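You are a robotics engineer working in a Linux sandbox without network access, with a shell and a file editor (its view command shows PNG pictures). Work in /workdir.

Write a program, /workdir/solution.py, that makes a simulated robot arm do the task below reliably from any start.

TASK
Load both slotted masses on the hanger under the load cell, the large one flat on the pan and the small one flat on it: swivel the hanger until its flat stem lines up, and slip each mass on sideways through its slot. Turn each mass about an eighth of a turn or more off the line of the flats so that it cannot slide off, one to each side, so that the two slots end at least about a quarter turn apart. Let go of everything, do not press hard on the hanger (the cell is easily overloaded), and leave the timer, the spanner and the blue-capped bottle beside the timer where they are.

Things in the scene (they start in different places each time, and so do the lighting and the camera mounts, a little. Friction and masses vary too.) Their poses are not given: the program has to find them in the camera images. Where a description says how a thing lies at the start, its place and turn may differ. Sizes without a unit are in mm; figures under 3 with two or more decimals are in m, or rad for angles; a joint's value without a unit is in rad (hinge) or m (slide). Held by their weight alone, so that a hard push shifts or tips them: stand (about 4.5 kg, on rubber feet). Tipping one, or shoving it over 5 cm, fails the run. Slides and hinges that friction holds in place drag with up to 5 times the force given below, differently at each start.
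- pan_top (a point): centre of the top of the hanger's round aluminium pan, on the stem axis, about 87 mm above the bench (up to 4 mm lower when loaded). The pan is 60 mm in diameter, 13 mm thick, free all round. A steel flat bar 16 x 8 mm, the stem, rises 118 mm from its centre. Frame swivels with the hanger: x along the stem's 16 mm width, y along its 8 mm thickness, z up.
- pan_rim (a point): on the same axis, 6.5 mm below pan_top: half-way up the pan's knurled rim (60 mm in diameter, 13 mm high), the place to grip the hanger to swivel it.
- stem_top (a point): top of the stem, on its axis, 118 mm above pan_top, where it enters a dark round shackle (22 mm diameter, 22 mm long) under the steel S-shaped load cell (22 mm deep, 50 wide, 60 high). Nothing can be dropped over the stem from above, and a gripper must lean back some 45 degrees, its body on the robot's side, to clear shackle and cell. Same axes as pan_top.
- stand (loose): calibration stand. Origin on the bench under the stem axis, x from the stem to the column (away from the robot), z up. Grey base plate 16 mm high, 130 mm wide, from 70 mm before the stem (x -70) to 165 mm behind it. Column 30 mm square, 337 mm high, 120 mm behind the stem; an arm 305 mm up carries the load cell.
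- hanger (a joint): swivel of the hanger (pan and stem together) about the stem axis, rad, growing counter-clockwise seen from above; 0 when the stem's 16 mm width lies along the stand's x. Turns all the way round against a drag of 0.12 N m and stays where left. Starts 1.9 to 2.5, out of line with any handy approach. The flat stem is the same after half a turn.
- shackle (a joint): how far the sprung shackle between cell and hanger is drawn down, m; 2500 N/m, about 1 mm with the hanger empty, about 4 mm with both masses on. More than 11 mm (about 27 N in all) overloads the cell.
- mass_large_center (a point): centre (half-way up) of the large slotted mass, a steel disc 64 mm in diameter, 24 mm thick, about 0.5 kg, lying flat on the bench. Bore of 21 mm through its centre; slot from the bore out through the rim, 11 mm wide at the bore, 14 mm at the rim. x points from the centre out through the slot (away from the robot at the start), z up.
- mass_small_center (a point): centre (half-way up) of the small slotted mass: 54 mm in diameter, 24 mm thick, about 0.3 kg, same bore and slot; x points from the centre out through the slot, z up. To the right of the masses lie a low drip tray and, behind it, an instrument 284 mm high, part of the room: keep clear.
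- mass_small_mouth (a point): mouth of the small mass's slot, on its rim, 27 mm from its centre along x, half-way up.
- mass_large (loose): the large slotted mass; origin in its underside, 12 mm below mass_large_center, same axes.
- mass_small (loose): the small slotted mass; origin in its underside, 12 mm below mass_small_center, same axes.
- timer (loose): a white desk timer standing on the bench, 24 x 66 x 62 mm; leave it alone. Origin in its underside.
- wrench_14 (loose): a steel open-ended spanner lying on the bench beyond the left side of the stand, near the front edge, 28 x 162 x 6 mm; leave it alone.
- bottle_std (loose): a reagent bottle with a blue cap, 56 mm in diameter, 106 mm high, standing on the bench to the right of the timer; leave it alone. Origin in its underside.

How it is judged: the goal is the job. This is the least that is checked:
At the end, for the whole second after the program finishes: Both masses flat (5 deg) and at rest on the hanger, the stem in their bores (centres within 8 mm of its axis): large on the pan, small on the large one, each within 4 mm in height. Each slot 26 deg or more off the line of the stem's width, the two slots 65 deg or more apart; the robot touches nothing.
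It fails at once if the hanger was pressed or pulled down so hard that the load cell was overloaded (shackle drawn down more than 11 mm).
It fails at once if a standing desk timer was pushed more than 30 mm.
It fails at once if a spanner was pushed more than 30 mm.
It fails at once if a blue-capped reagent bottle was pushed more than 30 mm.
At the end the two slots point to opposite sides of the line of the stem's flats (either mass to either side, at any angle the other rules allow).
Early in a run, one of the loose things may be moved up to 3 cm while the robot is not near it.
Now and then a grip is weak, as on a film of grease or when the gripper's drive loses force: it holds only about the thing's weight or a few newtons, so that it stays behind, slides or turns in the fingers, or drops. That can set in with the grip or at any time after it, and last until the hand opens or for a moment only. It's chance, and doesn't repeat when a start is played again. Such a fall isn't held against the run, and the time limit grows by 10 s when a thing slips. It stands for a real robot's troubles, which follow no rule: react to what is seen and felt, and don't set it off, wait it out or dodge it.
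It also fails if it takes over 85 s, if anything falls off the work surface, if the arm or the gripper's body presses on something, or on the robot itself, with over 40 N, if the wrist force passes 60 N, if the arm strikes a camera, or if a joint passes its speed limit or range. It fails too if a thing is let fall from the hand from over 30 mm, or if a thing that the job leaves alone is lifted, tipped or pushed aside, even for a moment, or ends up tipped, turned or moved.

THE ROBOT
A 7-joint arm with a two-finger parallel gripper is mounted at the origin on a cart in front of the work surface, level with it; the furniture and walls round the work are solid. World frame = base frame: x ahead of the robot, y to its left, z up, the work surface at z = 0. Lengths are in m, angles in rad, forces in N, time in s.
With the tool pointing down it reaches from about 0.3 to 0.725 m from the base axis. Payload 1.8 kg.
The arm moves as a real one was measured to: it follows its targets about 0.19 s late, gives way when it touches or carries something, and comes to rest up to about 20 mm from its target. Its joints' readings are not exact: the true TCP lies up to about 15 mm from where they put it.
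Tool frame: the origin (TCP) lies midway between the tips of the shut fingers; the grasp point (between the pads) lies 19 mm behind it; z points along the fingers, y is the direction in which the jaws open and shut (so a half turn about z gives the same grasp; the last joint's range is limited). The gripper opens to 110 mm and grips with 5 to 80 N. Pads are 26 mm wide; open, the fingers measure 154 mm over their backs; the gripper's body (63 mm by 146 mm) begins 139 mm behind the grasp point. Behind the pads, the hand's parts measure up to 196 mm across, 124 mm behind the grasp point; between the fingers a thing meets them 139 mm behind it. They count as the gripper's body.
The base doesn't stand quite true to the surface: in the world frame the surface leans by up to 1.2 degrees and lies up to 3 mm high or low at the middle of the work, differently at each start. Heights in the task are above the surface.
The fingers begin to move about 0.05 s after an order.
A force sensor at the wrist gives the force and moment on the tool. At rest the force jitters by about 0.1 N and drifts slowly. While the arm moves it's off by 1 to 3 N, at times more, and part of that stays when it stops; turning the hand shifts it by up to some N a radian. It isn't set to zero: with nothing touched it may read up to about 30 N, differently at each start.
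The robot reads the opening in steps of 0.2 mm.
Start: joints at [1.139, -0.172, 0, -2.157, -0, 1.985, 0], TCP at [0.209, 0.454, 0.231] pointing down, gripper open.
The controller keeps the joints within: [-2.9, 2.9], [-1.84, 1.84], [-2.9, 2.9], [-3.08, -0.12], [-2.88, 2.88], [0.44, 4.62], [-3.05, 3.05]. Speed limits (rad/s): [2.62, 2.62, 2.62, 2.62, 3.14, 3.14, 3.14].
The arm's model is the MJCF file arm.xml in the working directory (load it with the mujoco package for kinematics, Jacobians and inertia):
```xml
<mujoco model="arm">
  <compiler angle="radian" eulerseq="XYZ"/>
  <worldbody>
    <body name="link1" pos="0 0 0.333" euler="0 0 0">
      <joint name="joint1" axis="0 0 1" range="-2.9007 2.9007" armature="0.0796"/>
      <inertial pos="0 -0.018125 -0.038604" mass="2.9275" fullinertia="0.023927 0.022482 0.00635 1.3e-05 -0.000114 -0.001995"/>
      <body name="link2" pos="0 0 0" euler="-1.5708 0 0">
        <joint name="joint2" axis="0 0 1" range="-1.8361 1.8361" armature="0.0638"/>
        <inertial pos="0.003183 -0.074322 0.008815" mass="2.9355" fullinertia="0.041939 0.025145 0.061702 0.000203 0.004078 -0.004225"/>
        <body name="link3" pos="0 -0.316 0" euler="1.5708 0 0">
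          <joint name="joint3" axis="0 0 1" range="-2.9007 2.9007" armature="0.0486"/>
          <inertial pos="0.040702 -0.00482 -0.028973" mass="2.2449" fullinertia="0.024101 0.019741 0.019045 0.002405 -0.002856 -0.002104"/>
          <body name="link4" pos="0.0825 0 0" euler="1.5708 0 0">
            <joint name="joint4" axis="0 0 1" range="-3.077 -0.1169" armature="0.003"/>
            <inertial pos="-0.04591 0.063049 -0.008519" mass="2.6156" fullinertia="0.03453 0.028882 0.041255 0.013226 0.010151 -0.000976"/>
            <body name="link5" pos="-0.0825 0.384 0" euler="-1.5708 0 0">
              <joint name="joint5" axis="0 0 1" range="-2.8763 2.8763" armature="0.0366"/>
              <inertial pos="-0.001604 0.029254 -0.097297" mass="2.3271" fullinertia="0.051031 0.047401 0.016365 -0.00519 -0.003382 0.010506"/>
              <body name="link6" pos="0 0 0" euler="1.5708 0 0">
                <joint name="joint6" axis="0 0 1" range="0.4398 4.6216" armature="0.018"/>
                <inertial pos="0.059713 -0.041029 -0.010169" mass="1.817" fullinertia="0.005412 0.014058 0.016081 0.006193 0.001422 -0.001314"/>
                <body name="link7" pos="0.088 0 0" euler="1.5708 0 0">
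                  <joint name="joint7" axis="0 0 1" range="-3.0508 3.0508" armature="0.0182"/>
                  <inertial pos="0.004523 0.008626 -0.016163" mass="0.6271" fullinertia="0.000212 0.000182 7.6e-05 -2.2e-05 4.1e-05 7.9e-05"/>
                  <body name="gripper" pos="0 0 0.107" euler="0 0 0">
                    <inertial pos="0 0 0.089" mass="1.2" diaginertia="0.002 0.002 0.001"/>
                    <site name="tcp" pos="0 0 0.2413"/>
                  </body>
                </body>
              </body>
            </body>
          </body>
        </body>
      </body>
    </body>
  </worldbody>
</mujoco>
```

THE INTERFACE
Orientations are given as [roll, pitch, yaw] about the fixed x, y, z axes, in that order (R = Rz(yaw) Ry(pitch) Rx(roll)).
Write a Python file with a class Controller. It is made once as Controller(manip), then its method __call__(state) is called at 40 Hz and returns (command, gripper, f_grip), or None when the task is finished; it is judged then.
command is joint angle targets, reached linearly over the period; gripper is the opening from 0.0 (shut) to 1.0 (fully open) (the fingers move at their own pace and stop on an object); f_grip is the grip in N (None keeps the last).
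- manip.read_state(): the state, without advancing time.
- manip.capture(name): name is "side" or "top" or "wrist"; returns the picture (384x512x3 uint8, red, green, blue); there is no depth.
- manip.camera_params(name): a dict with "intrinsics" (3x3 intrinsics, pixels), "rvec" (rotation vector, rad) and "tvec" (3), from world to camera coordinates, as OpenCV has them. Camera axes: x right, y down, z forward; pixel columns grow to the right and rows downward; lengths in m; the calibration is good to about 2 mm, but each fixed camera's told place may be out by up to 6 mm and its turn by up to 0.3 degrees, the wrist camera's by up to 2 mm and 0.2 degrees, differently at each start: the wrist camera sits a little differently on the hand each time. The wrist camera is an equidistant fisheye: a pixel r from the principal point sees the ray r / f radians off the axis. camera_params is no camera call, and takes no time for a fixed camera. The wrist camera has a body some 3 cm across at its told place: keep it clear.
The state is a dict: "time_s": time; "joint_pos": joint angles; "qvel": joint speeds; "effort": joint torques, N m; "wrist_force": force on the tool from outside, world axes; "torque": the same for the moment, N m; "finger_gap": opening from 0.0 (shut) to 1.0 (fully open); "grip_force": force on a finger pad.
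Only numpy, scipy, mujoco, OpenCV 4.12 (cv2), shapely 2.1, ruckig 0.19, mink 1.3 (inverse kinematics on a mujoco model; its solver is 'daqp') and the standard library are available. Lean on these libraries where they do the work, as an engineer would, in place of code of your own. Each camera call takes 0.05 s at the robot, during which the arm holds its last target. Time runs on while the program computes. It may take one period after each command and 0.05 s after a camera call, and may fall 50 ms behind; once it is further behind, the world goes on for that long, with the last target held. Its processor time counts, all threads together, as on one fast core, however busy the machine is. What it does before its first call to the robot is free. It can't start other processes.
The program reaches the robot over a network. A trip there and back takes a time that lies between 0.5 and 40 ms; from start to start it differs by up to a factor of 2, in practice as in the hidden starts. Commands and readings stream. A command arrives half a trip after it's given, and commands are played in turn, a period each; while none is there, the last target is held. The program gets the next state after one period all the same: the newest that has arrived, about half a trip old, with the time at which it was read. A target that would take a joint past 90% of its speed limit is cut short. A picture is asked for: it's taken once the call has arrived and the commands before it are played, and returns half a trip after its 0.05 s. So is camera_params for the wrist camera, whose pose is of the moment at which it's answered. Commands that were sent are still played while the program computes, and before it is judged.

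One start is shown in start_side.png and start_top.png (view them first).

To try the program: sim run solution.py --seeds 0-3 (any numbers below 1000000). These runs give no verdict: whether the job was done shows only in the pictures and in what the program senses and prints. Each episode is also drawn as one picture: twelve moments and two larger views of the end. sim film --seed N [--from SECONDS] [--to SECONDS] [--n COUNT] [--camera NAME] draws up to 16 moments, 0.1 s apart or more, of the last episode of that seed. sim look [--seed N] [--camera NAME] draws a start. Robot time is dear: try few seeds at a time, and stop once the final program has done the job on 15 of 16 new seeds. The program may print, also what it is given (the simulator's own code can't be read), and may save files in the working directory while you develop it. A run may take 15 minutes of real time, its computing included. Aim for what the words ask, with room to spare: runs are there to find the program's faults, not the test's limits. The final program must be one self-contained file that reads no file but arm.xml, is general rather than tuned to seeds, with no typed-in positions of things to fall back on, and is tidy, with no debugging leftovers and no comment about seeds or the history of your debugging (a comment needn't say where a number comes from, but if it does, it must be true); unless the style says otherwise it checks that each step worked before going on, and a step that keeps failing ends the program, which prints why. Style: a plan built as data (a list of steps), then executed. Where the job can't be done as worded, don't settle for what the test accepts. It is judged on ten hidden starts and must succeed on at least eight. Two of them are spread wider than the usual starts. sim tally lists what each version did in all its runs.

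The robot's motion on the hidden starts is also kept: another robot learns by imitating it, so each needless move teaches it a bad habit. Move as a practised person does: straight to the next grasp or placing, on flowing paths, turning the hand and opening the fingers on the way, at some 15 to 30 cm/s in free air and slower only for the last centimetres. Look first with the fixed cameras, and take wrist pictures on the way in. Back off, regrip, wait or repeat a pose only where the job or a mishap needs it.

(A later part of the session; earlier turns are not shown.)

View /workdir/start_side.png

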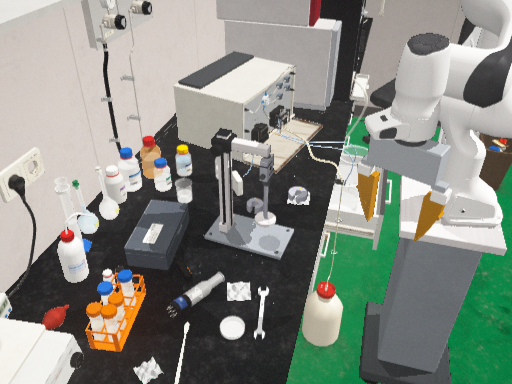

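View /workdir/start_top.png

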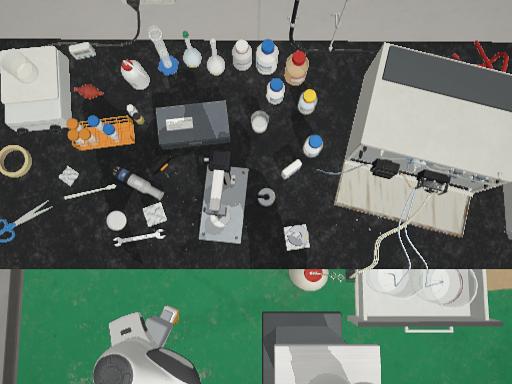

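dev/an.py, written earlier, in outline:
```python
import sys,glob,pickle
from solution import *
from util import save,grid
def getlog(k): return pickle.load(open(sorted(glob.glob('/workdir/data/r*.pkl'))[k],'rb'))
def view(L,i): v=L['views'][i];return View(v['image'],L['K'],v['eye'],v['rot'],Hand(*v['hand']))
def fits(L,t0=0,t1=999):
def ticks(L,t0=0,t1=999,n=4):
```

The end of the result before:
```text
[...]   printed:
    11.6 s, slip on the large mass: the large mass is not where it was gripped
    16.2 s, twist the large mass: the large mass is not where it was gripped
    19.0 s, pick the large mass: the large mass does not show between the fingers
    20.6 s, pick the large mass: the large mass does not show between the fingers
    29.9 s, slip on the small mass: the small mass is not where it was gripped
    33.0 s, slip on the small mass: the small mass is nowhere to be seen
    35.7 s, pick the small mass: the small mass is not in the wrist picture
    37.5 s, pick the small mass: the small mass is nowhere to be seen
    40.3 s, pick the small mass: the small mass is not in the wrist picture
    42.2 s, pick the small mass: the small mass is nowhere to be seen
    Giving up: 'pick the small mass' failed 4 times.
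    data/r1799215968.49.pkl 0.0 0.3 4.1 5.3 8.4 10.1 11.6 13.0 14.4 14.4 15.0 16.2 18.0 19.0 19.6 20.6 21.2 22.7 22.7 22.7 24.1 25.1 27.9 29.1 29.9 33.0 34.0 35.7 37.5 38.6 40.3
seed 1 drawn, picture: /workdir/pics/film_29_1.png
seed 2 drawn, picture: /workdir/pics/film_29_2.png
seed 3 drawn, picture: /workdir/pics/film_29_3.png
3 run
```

```bash
cd /workdir/dev; python -c "
from an import *
bad=[]
for k in (-3,-2,-1):
    L=getlog(k);print(k);fits(L,0,31 if k==-1 else 24 if k==-3 else 19)
    idx=[i for i,v in enumerate(L['views']) if any(abs(v['t']-t)<.15 for t in {-3:[23.6,22.2],-2:[9.7,17.4,8.3],-1:[11.6,16.2,19,29.9]}[k])]
    pics(L,idx,f'/tmp/y{-k}.png',n=len(idx),k=3);bad.append(cv2.imread(f'/tmp/y{-k}.png'))
a=np.hstack(bad);cv2.imwrite('/tmp/z0.png',grid(np.hsplit(a,a.shape[1]//720),3))"
```

View /tmp/z0.png

```text
-3
 0  2.76 grip the pan stand [502.  358.1  -0.5] [  9.6  -0.8   0.5 115.4] S pan:0.6 plate:1.0 stem:0.9 stem f:0.2 
 1  3.38 grip the pan stand [502.  360.6  -1.2] [ 10.   -1.1   0.4 119.7]  pan:0.8 plate:1.0 stem:0.7 stem f:0.3 
 2  3.68 grip the pan stand [501.9 360.3  -0.7] [  9.7  -1.3   0.3 122.3]  pan:0.8 plate:1.0 stem:0.8 stem f:0.4 
 3  6.06 swivel the h stand [501.5 363.3   2. ] [ 9.7 -0.8  0.5 70. ]  pan:0.7 plate:1.0 stem:0.8 stem f:0.6 
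 4  7.59 pick the lar large [470.   88.9  -0.6] [99.6 -0.2  0.4] S bore:0.9 rim:0.9 slot:0.7 dot:1.0 
 5  8.18 pick the lar large [469.6  92.5  -0.1] [98.6 -0.6  0.5]  bore:0.9 rim:0.9 slot:0.7 dot:1.0 
 6  8.41 pick the lar large [470.   92.4  -0.6] [98.3 -0.5  0.7]  bore:1.0 rim:0.9 slot:0.8 dot:1.0 
 7  9.11 pick the lar large [469.4  93.    0.5] [97.7 -0.3  0.8]  bore:0.9 rim:0.9 slot:0.9 dot:1.0 
 8 10.46 line up the  large [479.5 294.2  97.6] [71.7  0.5  1.1]  bore:0.9 rim:0.9 slot:0.9 dot:1.0 inhand [-16.9  -1.5   5. ]
 8 10.46 line up the  stand [500.2 360.9   2.1] [ 9.6 -0.8  1.  70.2]  pan:1.0 plate:1.0 stem:1.0 stem f:0.7 rel [71.5  0. ] tw 1.5
 9 10.73 slip on the  large [479.3 305.1  96.7] [69.5  0.8  1.6]  bore:0.9 rim:1.0 slot:0.7 dot:1.0 inhand [-16.9  -1.5   5. ]
 9 10.73 slip on the  stand [499.7 359.8   2.3] [ 9.8 -0.8  1.  70.2]  pan:1.0 plate:1.0 stem:0.9 rel [60.1 -1. ] tw -0.6
10 11.01 slip on the  large [483.7 316.9  96.7] [70.2  0.3  1.3]  bore:1.0 rim:1.0 slot:0.7 dot:1.0 inhand [-17.   -1.4   5. ]
10 11.01 slip on the  stand [500.1 360.3   2.4] [ 9.8 -0.8  0.9 70.1]  pan:1.0 plate:1.0 stem:1.0 rel [48.1 -1.6] tw 0.0
11 11.29 slip on the  large [489.6 333.2  96.5] [70.4 -0.1  1.2]  bore:0.8 rim:0.9 slot:0.9 dot:1.0 inhand [-16.9  -1.5   5. ]
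11 11.29 slip on the  stand [500.7 361.2   2.6] [ 9.8 -0.8  0.9 70.2]  pan:1.0 plate:1.0 stem:0.9 rel [31.8 -1.9] tw 0.2
12 11.57 slip on the  large [497.6 351.2  96.8] [70.6 -0.3  1.3]  bore:0.8 rim:1.0 slot:1.0 dot:1.0 inhand [-16.9  -1.6   5. ]
12 11.57 slip on the  stand [501.2 360.8   2.7] [ 9.9 -0.7  0.7 70.1]  plate:1.0 stem:0.8 rel [11.7 -1. ] tw 0.5
13 11.86 slip on the  large [501.4 362.3  96.3] [70.3 -0.3  1.5]  bore:0.7 rim:0.9 dot:1.0 inhand [-16.9  -1.6   5. ]
13 11.86 slip on the  stand [501.3 361.3   2.7] [ 9.7 -0.8  0.8 70. ]  plate:1.0 stem:0.9 rel [ 0.7 -1.2] tw 0.3
14 12.23 twist the la large [502.2 362.9  96.1] [72.8 -0.2  1.5]  bore:0.6 rim:1.0 dot:1.0 inhand [-16.9  -1.7   5. ]
14 12.23 twist the la stand [501.7 361.6   2.1] [ 9.5 -0.9  1.  70.3]  plate:0.9 stem:0.8 rel [ 0.4 -1. ] tw 2.6
15 12.61 twist the la large [500.7 362.6  95.8] [92.2 -0.9  1.3]  bore:0.8 rim:1.0 dot:1.0 inhand [-16.9  -1.6   4.9]
15 12.61 twist the la stand [501.1 360.    1.9] [ 9.7 -1.1  0.7 75.6]  pan:0.8 plate:1.0 stem:0.7 rel [-0.9 -1.6] tw 16.6
16 12.98 twist the la large [501.6 360.9  94.6] [118.9  -2.1   0.6]  bore:1.0 rim:0.9 dot:1.0 inhand [-16.9  -1.6   5. ]
16 12.98 twist the la stand [500.7 360.1  -0. ] [ 9.8 -1.3  0.7 76.8]  plate:1.0 stem:0.7 rel [ 1.1 -0.9] tw 42.1
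17 14.19 set down the large [502.6 361.3  85.4] [126.5  -0.8   0.9]  bore:1.0 rim:0.9 dot:1.0 
17 14.19 set down the stand [501.6 359.9  -3.4] [ 9.8 -1.5  0.3 77.7]  plate:1.0 stem:0.8 rel [ 0.9 -0.1] tw 48.8
18 16.25 pick the sma small [481.3 -25.9  -0.5] [60.9 -0.1  0.2] S bore:1.0 rim:0.9 slot:1.0 dot:1.0 
19 16.76 pick the sma small [482.  -21.6  -1.1] [61.1 -0.5  0.4]  bore:1.0 rim:0.9 slot:0.9 dot:1.0 
20 16.98 pick the sma small [481.8 -23.1  -0.3] [62.  -0.4  0.5]  bore:1.0 rim:0.9 slot:1.0 dot:1.0 
21 17.66 pick the sma small [481.3 -22.2   0.2] [62.3 -0.3  0.7]  bore:1.0 rim:1.0 slot:1.0 dot:1.0 
22 19.53 line up the  small [487.5 295.7 111.6] [77.4 -0.7  0.8]  bore:0.9 rim:1.0 slot:0.9 dot:1.0 inhand [-16.2  -1.5   5.2]
22 19.53 line up the  stand [501.  360.3  -0.5] [ 9.9 -1.4  0.7 77.1]  plate:1.0 stem:0.9 rel [69.  0.] tw 0.3
23 19.93 line up the  small [489.7 308.5 113.6] [77.2 -0.8  0.9]  bore:0.9 rim:0.8 slot:0.7 dot:1.0 inhand [-16.2  -1.5   5.2]
23 19.93 line up the  stand [501.4 359.7  -0.2] [ 9.8 -1.3  0.7 77.1]  plate:1.0 stem:0.8 rel [55.3 -0.9] tw 0.2
24 20.24 slip on the  small [490.1 312.5 115.1] [77.3 -0.9  1. ]  bore:1.0 rim:0.8 slot:0.7 dot:1.0 inhand [-16.2  -1.5   5.2]
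24 20.24 slip on the  stand [501.1 359.3  -0.3] [ 9.8 -1.3  0.7 77. ]  plate:1.0 stem:0.8 rel [51.  -1.4] tw 0.3
25 20.52 slip on the  small [493.4 321.3 115.9] [77.1 -0.8  0.9]  bore:1.0 rim:0.8 slot:1.0 dot:1.0 inhand [-16.3  -1.5   5.2]
25 20.52 slip on the  stand [501.4 359.5   0.3] [ 9.9 -1.2  0.7 76.8]  plate:1.0 stem:0.9 rel [41.8 -0.1] tw 0.3
26 20.81 slip on the  small [497.6 341.1 115.9] [76.6 -0.9  0.9]  bore:0.9 rim:0.8 slot:0.7 dot:1.0 inhand [-16.2  -1.5   5.2]
26 20.81 slip on the  stand [501.8 359.8   0.7] [ 9.9 -1.1  0.7 76.5]  plate:1.0 stem:0.8 rel [21.7 -0.6] tw 0.1
27 21.08 slip on the  small [501.1 357.1 116.3] [76.4 -0.9  1. ]  bore:1.0 rim:0.9 slot:0.7 dot:1.0 inhand [-16.2  -1.4   5.2]
27 21.08 slip on the  stand [501.7 359.4   1. ] [ 9.9 -1.1  0.7 76.5]  plate:0.9 stem:0.8 rel [ 4.9 -0.9] tw -0.1
28 21.38 slip on the  small [503.3 362.1 116.2] [76.5 -0.9  1. ]  bore:1.0 rim:1.0 slot:1.0 dot:1.0 inhand [-16.1  -1.5   5.2]
28 21.38 slip on the  stand [501.6 359.2   1.2] [ 9.8 -1.2  0.7 76.8]  plate:0.8 stem:0.7 rel [-0.6  0.1] tw -0.2
29 21.78 twist the sm small [504.2 361.8 116.7] [73.2 -0.5  1. ]  bore:1.0 rim:0.9 slot:0.9 dot:1.0 inhand [-16.   -1.5   5.2]
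29 21.78 twist the sm stand [501.4 359.2   1.2] [ 9.8 -1.1  0.7 76.6]  plate:0.9 stem:0.7 rel [-0.8  1.1] tw -3.4
30 22.18 twist the sm small [502.6 363.9 117.4] [51.6  0.5  1.4]  bore:0.5 rim:1.0 slot:0.8 dot:1.0 inhand [-16.1  -1.6   5.2]
30 22.18 twist the sm stand [500.9 360.4   2.9] [ 9.4 -1.   0.7 75.2]  plate:0.9 stem:0.7 rel [-1.3 -0.6] tw -23.6
31 22.59 twist the sm small [502.1 363.4 119.1] [28.7  0.5  1.1]  bore:0.4 rim:0.9 dot:1.0 inhand [-16.1  -1.6   5.2]
31 22.59 twist the sm small [502.6 364.2 117.7] [28.9  1.3  0.8] S bore:0.5 rim:0.9 dot:1.0 inhand [-16.5  -2.    6.8]
31 22.59 twist the sm stand [502.5 361.9   5.1] [ 9.6 -0.9  0.7 75.7]  plate:0.7 stem:0.6 rel [ 0.7 -1.1] tw -46.7
32 23.65 set down the small [504.9 364.9 111.8] [27.6  1.2  0.9]  bore:0.2 rim:0.9 dot:1.0 
32 23.65 set down the small [505.  364.9 111.7] [27.7  1.2  0.8] S bore:0.2 rim:0.9 dot:1.0 
-2
 0  2.62 grip the pan stand [541.9 392.5  -2.5] [-10.1  -0.8  -0.3 113. ] S pan:0.8 plate:1.0 stem:1.0 stem f:0.8 
 1  3.23 grip the pan stand [542.1 394.8  -1.5] [-10.   -0.5  -0.6 112.8]  pan:0.7 plate:1.0 stem:0.9 stem f:0.6 
 2  3.52 grip the pan stand [541.8 393.9  -0.5] [-10.1  -0.3  -0.7 113.2]  pan:0.5 plate:1.0 stem:1.0 stem f:0.6 
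 3  5.42 swivel the h stand [541.3 393.8   2.1] [-10.1   0.1  -0.8  79. ]  pan:0.4 plate:1.0 stem:0.8 stem f:0.7 
 4  6.88 pick the lar large [649.  153.6  -2.2] [82.3 -0.   0. ] S bore:1.0 rim:0.9 slot:0.9 
 5  7.38 pick the lar large [648.7 156.3  -2. ] [83.3 -0.4  0.1]  bore:1.0 rim:0.9 slot:0.9 dot:1.0 
 6  7.62 pick the lar large [648.5 156.3  -2.8] [83.4 -0.9  0.2]  bore:1.0 rim:0.9 slot:0.9 dot:1.0 
 7  8.32 pick the lar large [649.4 156.3  -2.2] [83.2 -1.1  0.2]  bore:0.7 rim:0.9 slot:0.9 dot:1.0 
 8  9.68 line up the  large [534.6 321.3  95.6] [79.9 -0.5  0.2]  bore:0.3 rim:0.8 slot:0.6 dot:1.0 inhand [-14.2   0.2   4.3]
 8  9.68 line up the  large [533.5 322.3  96.1] [81.2  2.8  2.9] S bore:0.3 rim:1.0 slot:0.6 dot:1.0 inhand [-14.1  -1.3   3.8]
 9 12.54 RECOVER line large [582.7 226.9   1.7] [79.7  0.1 -0.1] S bore:0.9 rim:0.9 slot:0.9 dot:1.0 
10 12.75 pick the lar large [583.3 227.7  -0.1] [79.7  0.1 -0.1] S bore:1.0 rim:1.0 slot:0.9 dot:1.0 
11 13.22 pick the lar large [584.1 228.9  -1.5] [80.2 -0.2 -0. ]  bore:0.9 rim:0.9 slot:0.9 dot:1.0 
12 13.46 pick the lar large [582.1 227.3  -0.9] [80.6 -0.1 -0.2]  bore:0.9 rim:0.8 slot:0.9 dot:1.0 
13 14.15 pick the lar large [583.9 226.2  -0.2] [79.6  0.1 -0.1]  bore:0.9 rim:0.7 slot:0.9 dot:1.0 
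14 15.19 line up the  large [540.6 307.   90.9] [79.5  0.6  0.2]  bore:0.7 rim:0.8 slot:0.9 dot:1.0 inhand [-12.7   0.4   4.6]
14 15.19 line up the  stand [539.2 395.6   1.4] [-10.    0.1  -0.4  79. ]  pan:0.5 plate:1.0 stem:0.6 stem f:0.6 rel [86.7 18.3] tw 0.5
15 15.48 slip on the  large [523.3 336.8  95.5] [79.6  0.6  0.4]  bore:0.8 rim:0.5 slot:0.9 dot:1.0 inhand [-12.9   0.4   4.7]
15 15.48 slip on the  large [523.8 338.1  92.8] [79.2 -1.   0.3] S bore:0.7 rim:0.9 slot:0.6 dot:1.0 inhand [-13.8  -0.3   7.5]
15 15.48 slip on the  stand [541.2 393.3   1.7] [-10.   -0.   -0.6  79.4]  pan:0.5 plate:1.0 stem:0.9 stem f:0.8 rel [57.3 -5.9] tw -0.2
16 15.77 slip on the  large [531.6 346.4  94.6] [78.6 -0.9  0.3]  bore:0.6 rim:0.8 slot:0.6 dot:1.0 inhand [-13.7  -0.3   7.6]
16 15.77 slip on the  stand [540.9 393.3   2.2] [-10.    0.   -0.6  79.8]  pan:0.6 plate:1.0 stem:0.9 rel [47.6  1.1] tw -1.3
17 16.06 slip on the  large [533.8 366.9  96.3] [79.7 -0.8  0.5]  bore:0.6 rim:0.8 slot:0.6 dot:1.0 inhand [-13.7  -0.3   7.6]
17 16.06 slip on the  stand [540.6 394.2   2.8] [-9.9  0.2 -0.6 80.5]  plate:1.0 stem:0.8 rel [27.7 -0.9] tw -0.8
18 16.35 slip on the  large [537.9 385.1  97.2] [79.7 -0.7  0.6]  bore:0.6 rim:0.7 slot:0.5 dot:1.0 inhand [-13.7  -0.4   7.6]
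18 16.35 slip on the  stand [541.2 393.9   3.1] [-9.9  0.2 -0.7 80.6]  plate:1.0 stem:0.9 rel [ 8.8 -0.7] tw -0.9
19 16.64 slip on the  large [539.6 394.1  96.9] [79.9 -0.8  0.6]  bore:0.6 rim:0.8 slot:1.0 dot:1.0 inhand [-13.8  -0.5   7.6]
19 16.64 slip on the  stand [541.5 393.8   3.7] [-10.3   0.1  -0.6  80.6]  pan:0.8 plate:0.9 stem:0.8 rel [-0.3 -1. ] tw -0.8
20 17.03 twist the la large [540.  394.9  96.8] [83.6 -0.8  0.8]  bore:0.4 rim:0.8 slot:0.9 dot:1.0 inhand [-13.8  -0.5   7.6]
20 17.03 twist the la large [538.8 397.2  99. ] [85.5  4.7  3.2] S bore:0.6 rim:0.9 slot:1.0 dot:1.0 inhand [-11.7  -3.    6.5]
20 17.03 twist the la stand [541.4 393.4   3.3] [-10.1   0.1  -0.7  81.1]  pan:0.5 plate:1.0 stem:0.8 rel [-3.9 -1.9] tw 4.4
21 17.43 twist the la large [538.3 393.9  98. ] [104.7   3.4   4.5]  bore:0.3 rim:0.8 slot:0.8 dot:1.0 inhand [-11.6  -2.8   6.5]
21 17.43 twist the la large [540.9 392.4  96.1] [104.7  -0.    0.4] S bore:0.4 rim:0.9 slot:0.8 dot:1.0 inhand [-13.    0.2   7.8]
22 18.66 RECOVER twis stand [541.3 392.4   0.8] [-10.1   0.1  -0.8  82.5]  plate:1.0 stem:0.7 
22 18.66 RECOVER twis large [543.1 394.5  83.1] [116.    0.3  -0.2] S bore:0.1 rim:0.9 slot:0.8 dot:1.0 
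-1
 0  2.69 grip the pan stand [535.3 356.3  -3.9] [  1.4  -0.6  -1.2 105.9] S pan:0.8 plate:1.0 stem:1.0 stem f:0.6 
 1  3.26 grip the pan stand [535.2 359.3  -3.7] [  1.4  -0.7  -1.3 107. ]  pan:0.8 plate:1.0 stem:1.0 stem f:0.5 
 2  3.55 grip the pan stand [535.4 359.3  -3. ] [  1.4  -0.8  -1.4 107.9]  pan:0.8 plate:1.0 stem:1.0 stem f:0.6 
 3  5.04 swivel the h stand [535.  359.3  -2. ] [ 1.3 -0.4 -1.5 94.1]  pan:0.5 plate:1.0 stem:1.0 stem f:0.8 
 4  6.88 pick the lar large [406.7  32.   -9.8] [107.8   0.2  -0.1] S bore:1.0 rim:0.9 slot:1.0 dot:1.0 
 5  7.49 pick the lar large [407.1  34.6 -10.3] [107.5   0.4  -0.3]  bore:1.0 rim:0.9 slot:0.9 dot:1.0 
 6  7.73 pick the lar large [407.6  34.5  -9.5] [107.5   0.3  -0.3]  bore:1.0 rim:0.8 slot:0.9 dot:1.0 
 7  8.43 pick the lar large [408.3  34.3  -8.8] [107.    0.5  -0.5]  bore:1.0 rim:0.8 slot:0.9 dot:1.0 
 8 10.14 line up the  large [531.9 287.2  91.9] [95.   0.5 -0.6]  bore:0.6 rim:0.9 slot:0.9 dot:1.0 inhand [-14.6   0.    5.2]
 8 10.14 line up the  stand [534.9 359.3  -2.3] [ 1.4 -0.5 -1.2 94. ]  pan:1.0 plate:1.0 stem:1.0 stem f:0.8 rel [72.5 -7.4] tw 1.0
 9 10.43 slip on the  large [536.7 296.5  90.7] [94.2  0.2 -0.4]  bore:0.9 rim:0.8 slot:1.0 dot:1.0 inhand [-14.8   0.    5.2]
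 9 10.43 slip on the  stand [534.6 358.4  -2.4] [ 1.4 -0.5 -1.2 94. ]  pan:0.9 plate:1.0 stem:1.0 stem f:0.8 rel [62.9 -0.5] tw 0.2
10 10.72 slip on the  large [534.8 313.5  90.8] [93.9  0.2 -0.3]  bore:0.9 rim:0.8 slot:0.8 dot:1.0 inhand [-14.8  -0.    5.3]
10 10.72 slip on the  stand [534.6 358.7  -1.8] [ 1.4 -0.5 -1.3 93.8]  pan:0.9 plate:1.0 stem:1.0 rel [46.1 -0.8] tw 0.1
11 11.02 slip on the  large [533.8 332.4  91.4] [94.1  0.2 -0.3]  bore:0.7 rim:0.8 slot:0.7 dot:1.0 inhand [-14.8  -0.    5.3]
11 11.02 slip on the  stand [534.8 358.9  -1.5] [ 1.3 -0.4 -1.3 93.9]  plate:1.0 stem:0.8 rel [27.1 -0.8] tw 0.1
12 11.31 slip on the  large [533.1 350.8  92. ] [93.9  0.3 -0.3]  bore:0.5 rim:0.8 slot:0.9 dot:1.0 inhand [-14.8  -0.    5.3]
12 11.31 slip on the  stand [534.9 358.8  -0.7] [ 1.3 -0.3 -1.4 94. ]  plate:1.0 stem:0.7 rel [ 8.5 -0.1] tw -0.1
13 11.60 slip on the  large [532.9 359.4  92.6] [94.   0.3 -0.3]  bore:0.3 rim:0.7 slot:0.8 dot:1.0 inhand [-14.7  -0.1   5.4]
13 11.60 slip on the  large [533.4 360.9  91.2] [94.3  2.4 -0.9] S bore:0.3 rim:0.7 slot:0.8 dot:1.0 inhand [-14.5  -0.5   7.4]
14 12.97 RECOVER slip stand [534.6 358.7  -1.2] [ 1.3 -0.4 -1.3 93.9]  pan:0.8 plate:0.9 stem:0.7 
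14 12.97 RECOVER slip large [534.7 359.7  84.4] [93.8  0.2 -0.3] S bore:0.7 rim:0.9 slot:0.9 dot:1.0 
15 13.26 pick the lar large [535.1 359.7  84.6] [93.7  0.5 -0.4]  bore:0.6 rim:0.9 slot:0.8 dot:1.0 
16 14.03 pick the lar large [534.7 360.   84.8] [93.9  0.6 -0.4]  bore:0.7 rim:0.9 slot:0.9 dot:1.0 
17 14.78 slip on the  large [534.7 360.2  94.7] [94.   0.9 -0.8]  bore:0.6 rim:0.8 slot:0.8 dot:1.0 inhand [-13.9  -0.1   4.7]
17 14.78 slip on the  stand [535.  359.   -0.6] [ 1.1 -0.5 -1.3 93.9]  pan:1.0 plate:1.0 stem:0.6 rel [-0.1  1.9] tw 0.1
18 15.04 slip on the  large [533.6 360.6  94.1] [94.1  0.8 -0.7]  bore:0.6 rim:0.8 slot:0.9 dot:1.0 inhand [-14.   -0.    4.7]
18 15.04 slip on the  stand [534.8 359.1  -0.4] [ 1.2 -0.5 -1.3 94. ]  pan:0.9 plate:1.0 stem:0.7 rel [-0.6  1. ] tw 0.1
19 15.43 twist the la large [532.1 360.7  93.1] [97.1  0.7 -0.5]  bore:0.4 rim:0.8 slot:1.0 dot:1.0 inhand [-13.9  -0.    4.8]
19 15.43 twist the la large [533.3 362.8  90.1] [97.3  3.  -2.2] S bore:0.5 rim:0.8 slot:0.9 dot:1.0 inhand [-14.2  -0.2   8.7]
19 15.43 twist the la stand [535.  358.6  -0.8] [ 1.1 -0.6 -1.3 94.1]  pan:1.0 plate:1.0 stem:0.6 rel [-3.2  0.8] tw 3.1
20 15.82 twist the la large [532.3 361.2  94.8] [118.    3.6  -1.1]  bore:0.5 rim:0.8 slot:0.8 dot:1.0 inhand [-14.1  -0.1   8.7]
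20 15.82 twist the la stand [535.5 357.6  -1.5] [ 1.5 -0.6 -1.3 94.5]  pan:0.9 plate:1.0 stem:0.5 rel [-2.8  0.4] tw 23.5
21 16.22 twist the la large [532.1 361.1  91.6] [139.8   3.4   0.3]  bore:0.4 rim:0.8 slot:0.9 dot:1.0 inhand [-14.   -0.1   8.7]
21 16.22 twist the la large [532.9 362.4  89.6] [139.9   4.8  -1.5] S bore:0.2 rim:0.9 slot:0.8 dot:1.0 inhand [-14.6   0.9  11. ]
22 17.96 RECOVER twis stand [536.4 358.   -4.2] [ 1.4 -0.7 -1.6 99.1]  plate:1.0 stem:0.9 
22 17.96 RECOVER twis large [534.1 356.4  84.3] [144.1  -0.2   0.1] S bore:0.6 rim:0.7 slot:0.7 dot:1.0 
23 18.25 pick the lar large [533.8 356.6  84.5] [144.   -0.2   0.1]  bore:0.6 rim:0.7 slot:0.9 dot:1.0 
24 19.02 pick the lar large [532.8 356.8  83.8] [143.6  -0.2  -0.3]  bore:0.4 rim:0.8 slot:0.8 dot:1.0 
24 19.02 pick the lar large [532.8 357.4  82.6] [143.8  -0.1  -0.3] S bore:0.3 rim:0.8 slot:0.8 dot:1.0 
25 19.61 RECOVER pick stand [536.4 358.1  -4.2] [ 1.3 -0.7 -1.6 99.5]  plate:1.0 stem:0.8 
25 19.61 RECOVER pick large [532.6 357.4  82.8] [143.5   0.3  -0.3] S bore:0.5 rim:0.7 slot:0.7 dot:1.0 
26 19.88 pick the lar large [532.6 357.7  83. ] [143.6   0.4  -0.5]  bore:0.6 rim:0.7 slot:0.7 dot:1.0 
27 20.64 pick the lar large [532.4 358.4  81. ] [144.1   0.4  -0.7]  bore:0.4 rim:0.8 slot:0.7 dot:1.0 
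27 20.64 pick the lar large [532.6 358.4  81. ] [144.1   0.5  -0.6] S bore:0.4 rim:0.8 slot:0.7 dot:1.0 
28 21.23 RECOVER pick stand [536.4 358.8  -4.2] [  0.9  -0.6  -1.7 100.1]  plate:1.0 stem:0.9 
28 21.23 RECOVER pick large [532.3 357.8  82.5] [143.6   0.2  -0.4] S bore:0.5 rim:0.7 slot:0.7 dot:1.0 
29 21.50 pick the lar large [532.6 357.5  82.9] [143.6   0.2  -0.6]  bore:0.5 rim:0.7 slot:0.8 dot:1.0 
30 22.27 pick the lar large [532.7 357.5  83.6] [143.3   0.3  -0.5]  bore:0.5 rim:0.7 slot:0.7 dot:1.0 
31 23.13 twist the la large [532.5 359.2  90.4] [149.1   0.3  -0.6]  bore:0.7 rim:0.7 slot:0.9 dot:1.0 inhand [-13.8  -0.    4.3]
31 23.13 twist the la stand [537.3 359.1  -4.7] [  1.1  -0.5  -1.9 101.6]  pan:1.0 plate:0.9 stem:0.9 rel [-1.  -1.5] tw 47.5
32 23.52 twist the la large [533.9 359.9  89.2] [151.2   0.7  -0.3]  bore:0.7 rim:0.7 slot:0.8 dot:1.0 inhand [-13.8   0.    4.3]
32 23.52 twist the la stand [537.4 359.2  -4.8] [  1.   -0.5  -2.  101.8]  pan:1.0 plate:0.8 stem:0.7 rel [-0.3 -0.2] tw 49.5
33 23.92 twist the la large [534.2 360.3  88.1] [151.5   0.5  -0.3]  bore:0.7 rim:0.7 slot:0.7 dot:1.0 inhand [-13.8   0.1   4.4]
33 23.92 twist the la stand [537.  359.1  -4.7] [  1.1  -0.5  -1.9 101.8]  plate:0.8 stem:0.8 rel [-0.1  0.4] tw 49.8
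34 24.83 set down the large [533.5 359.9  82.8] [152.    0.7  -0.4]  bore:0.5 rim:0.6 slot:0.5 dot:1.0 
34 24.83 set down the large [533.4 360.1  82.5] [152.    0.7  -0.4] S bore:0.5 rim:0.7 slot:0.5 dot:1.0 
34 24.83 set down the stand [537.3 359.2  -4.1] [  0.9  -0.4  -1.9 102. ]  plate:0.7 stem:0.8 rel [-1.  -0.2] tw 50.0
35 26.45 pick the sma small [640.2 153.5  -2. ] [76.1 -0.  -0.3] S bore:1.0 rim:1.0 slot:1.0 dot:1.0 
36 26.94 pick the sma small [640.8 156.   -1.5] [76.2 -0.3 -0.6]  bore:1.0 rim:1.0 slot:1.0 dot:1.0 
37 27.18 pick the sma small [640.2 155.   -1. ] [76.1 -0.3 -1. ]  bore:0.9 rim:1.0 slot:1.0 dot:1.0 
38 27.85 pick the sma small [640.3 155.8  -0.8] [75.9 -0.1 -1.1]  bore:1.0 rim:1.0 slot:1.0 dot:1.0 
39 29.07 line up the  small [553.6 288.5 107.7] [99.7 -0.1 -0.9]  bore:0.9 rim:0.7 slot:1.0 dot:1.0 inhand [-15.8   0.3   5.6]
39 29.07 line up the  stand [534.5 358.3  -3.3] [  1.4  -0.4  -1.5 101.5]  plate:1.0 stem:0.5 rel [73.2  9.7] tw -1.8
40 29.36 slip on the  small [544.2 301.3 111.7] [102.2   0.1  -1.1]  bore:0.9 rim:0.7 slot:0.9 dot:1.0 inhand [-15.8   0.3   5.6]
40 29.36 slip on the  stand [535.7 356.5  -3.1] [  1.2  -0.2  -1.4 100.1]  plate:1.0 stem:0.8 rel [56.7 -0.9] tw 2.1
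41 29.65 slip on the  small [540.1 316.1 111.6] [100.4  -0.   -1. ]  bore:0.9 rim:0.7 slot:0.8 dot:1.0 inhand [-15.8   0.3   5.6]
41 29.65 slip on the  stand [535.8 356.7  -2.6] [  1.3  -0.1  -1.3 100.2]  plate:1.0 stem:0.6 rel [41.4 -0.5] tw 0.2
42 29.94 slip on the  small [535.9 334.9 112.4] [100.4  -0.   -1.1]  bore:0.6 rim:0.6 slot:0.7 dot:1.0 inhand [-15.9   0.2   5.6]
42 29.94 slip on the  small [536.2 334.1 113. ] [100.6  -1.2  -1.5] S bore:0.6 rim:0.6 slot:0.8 dot:1.0 inhand [-16.1   0.6   4.6]
```

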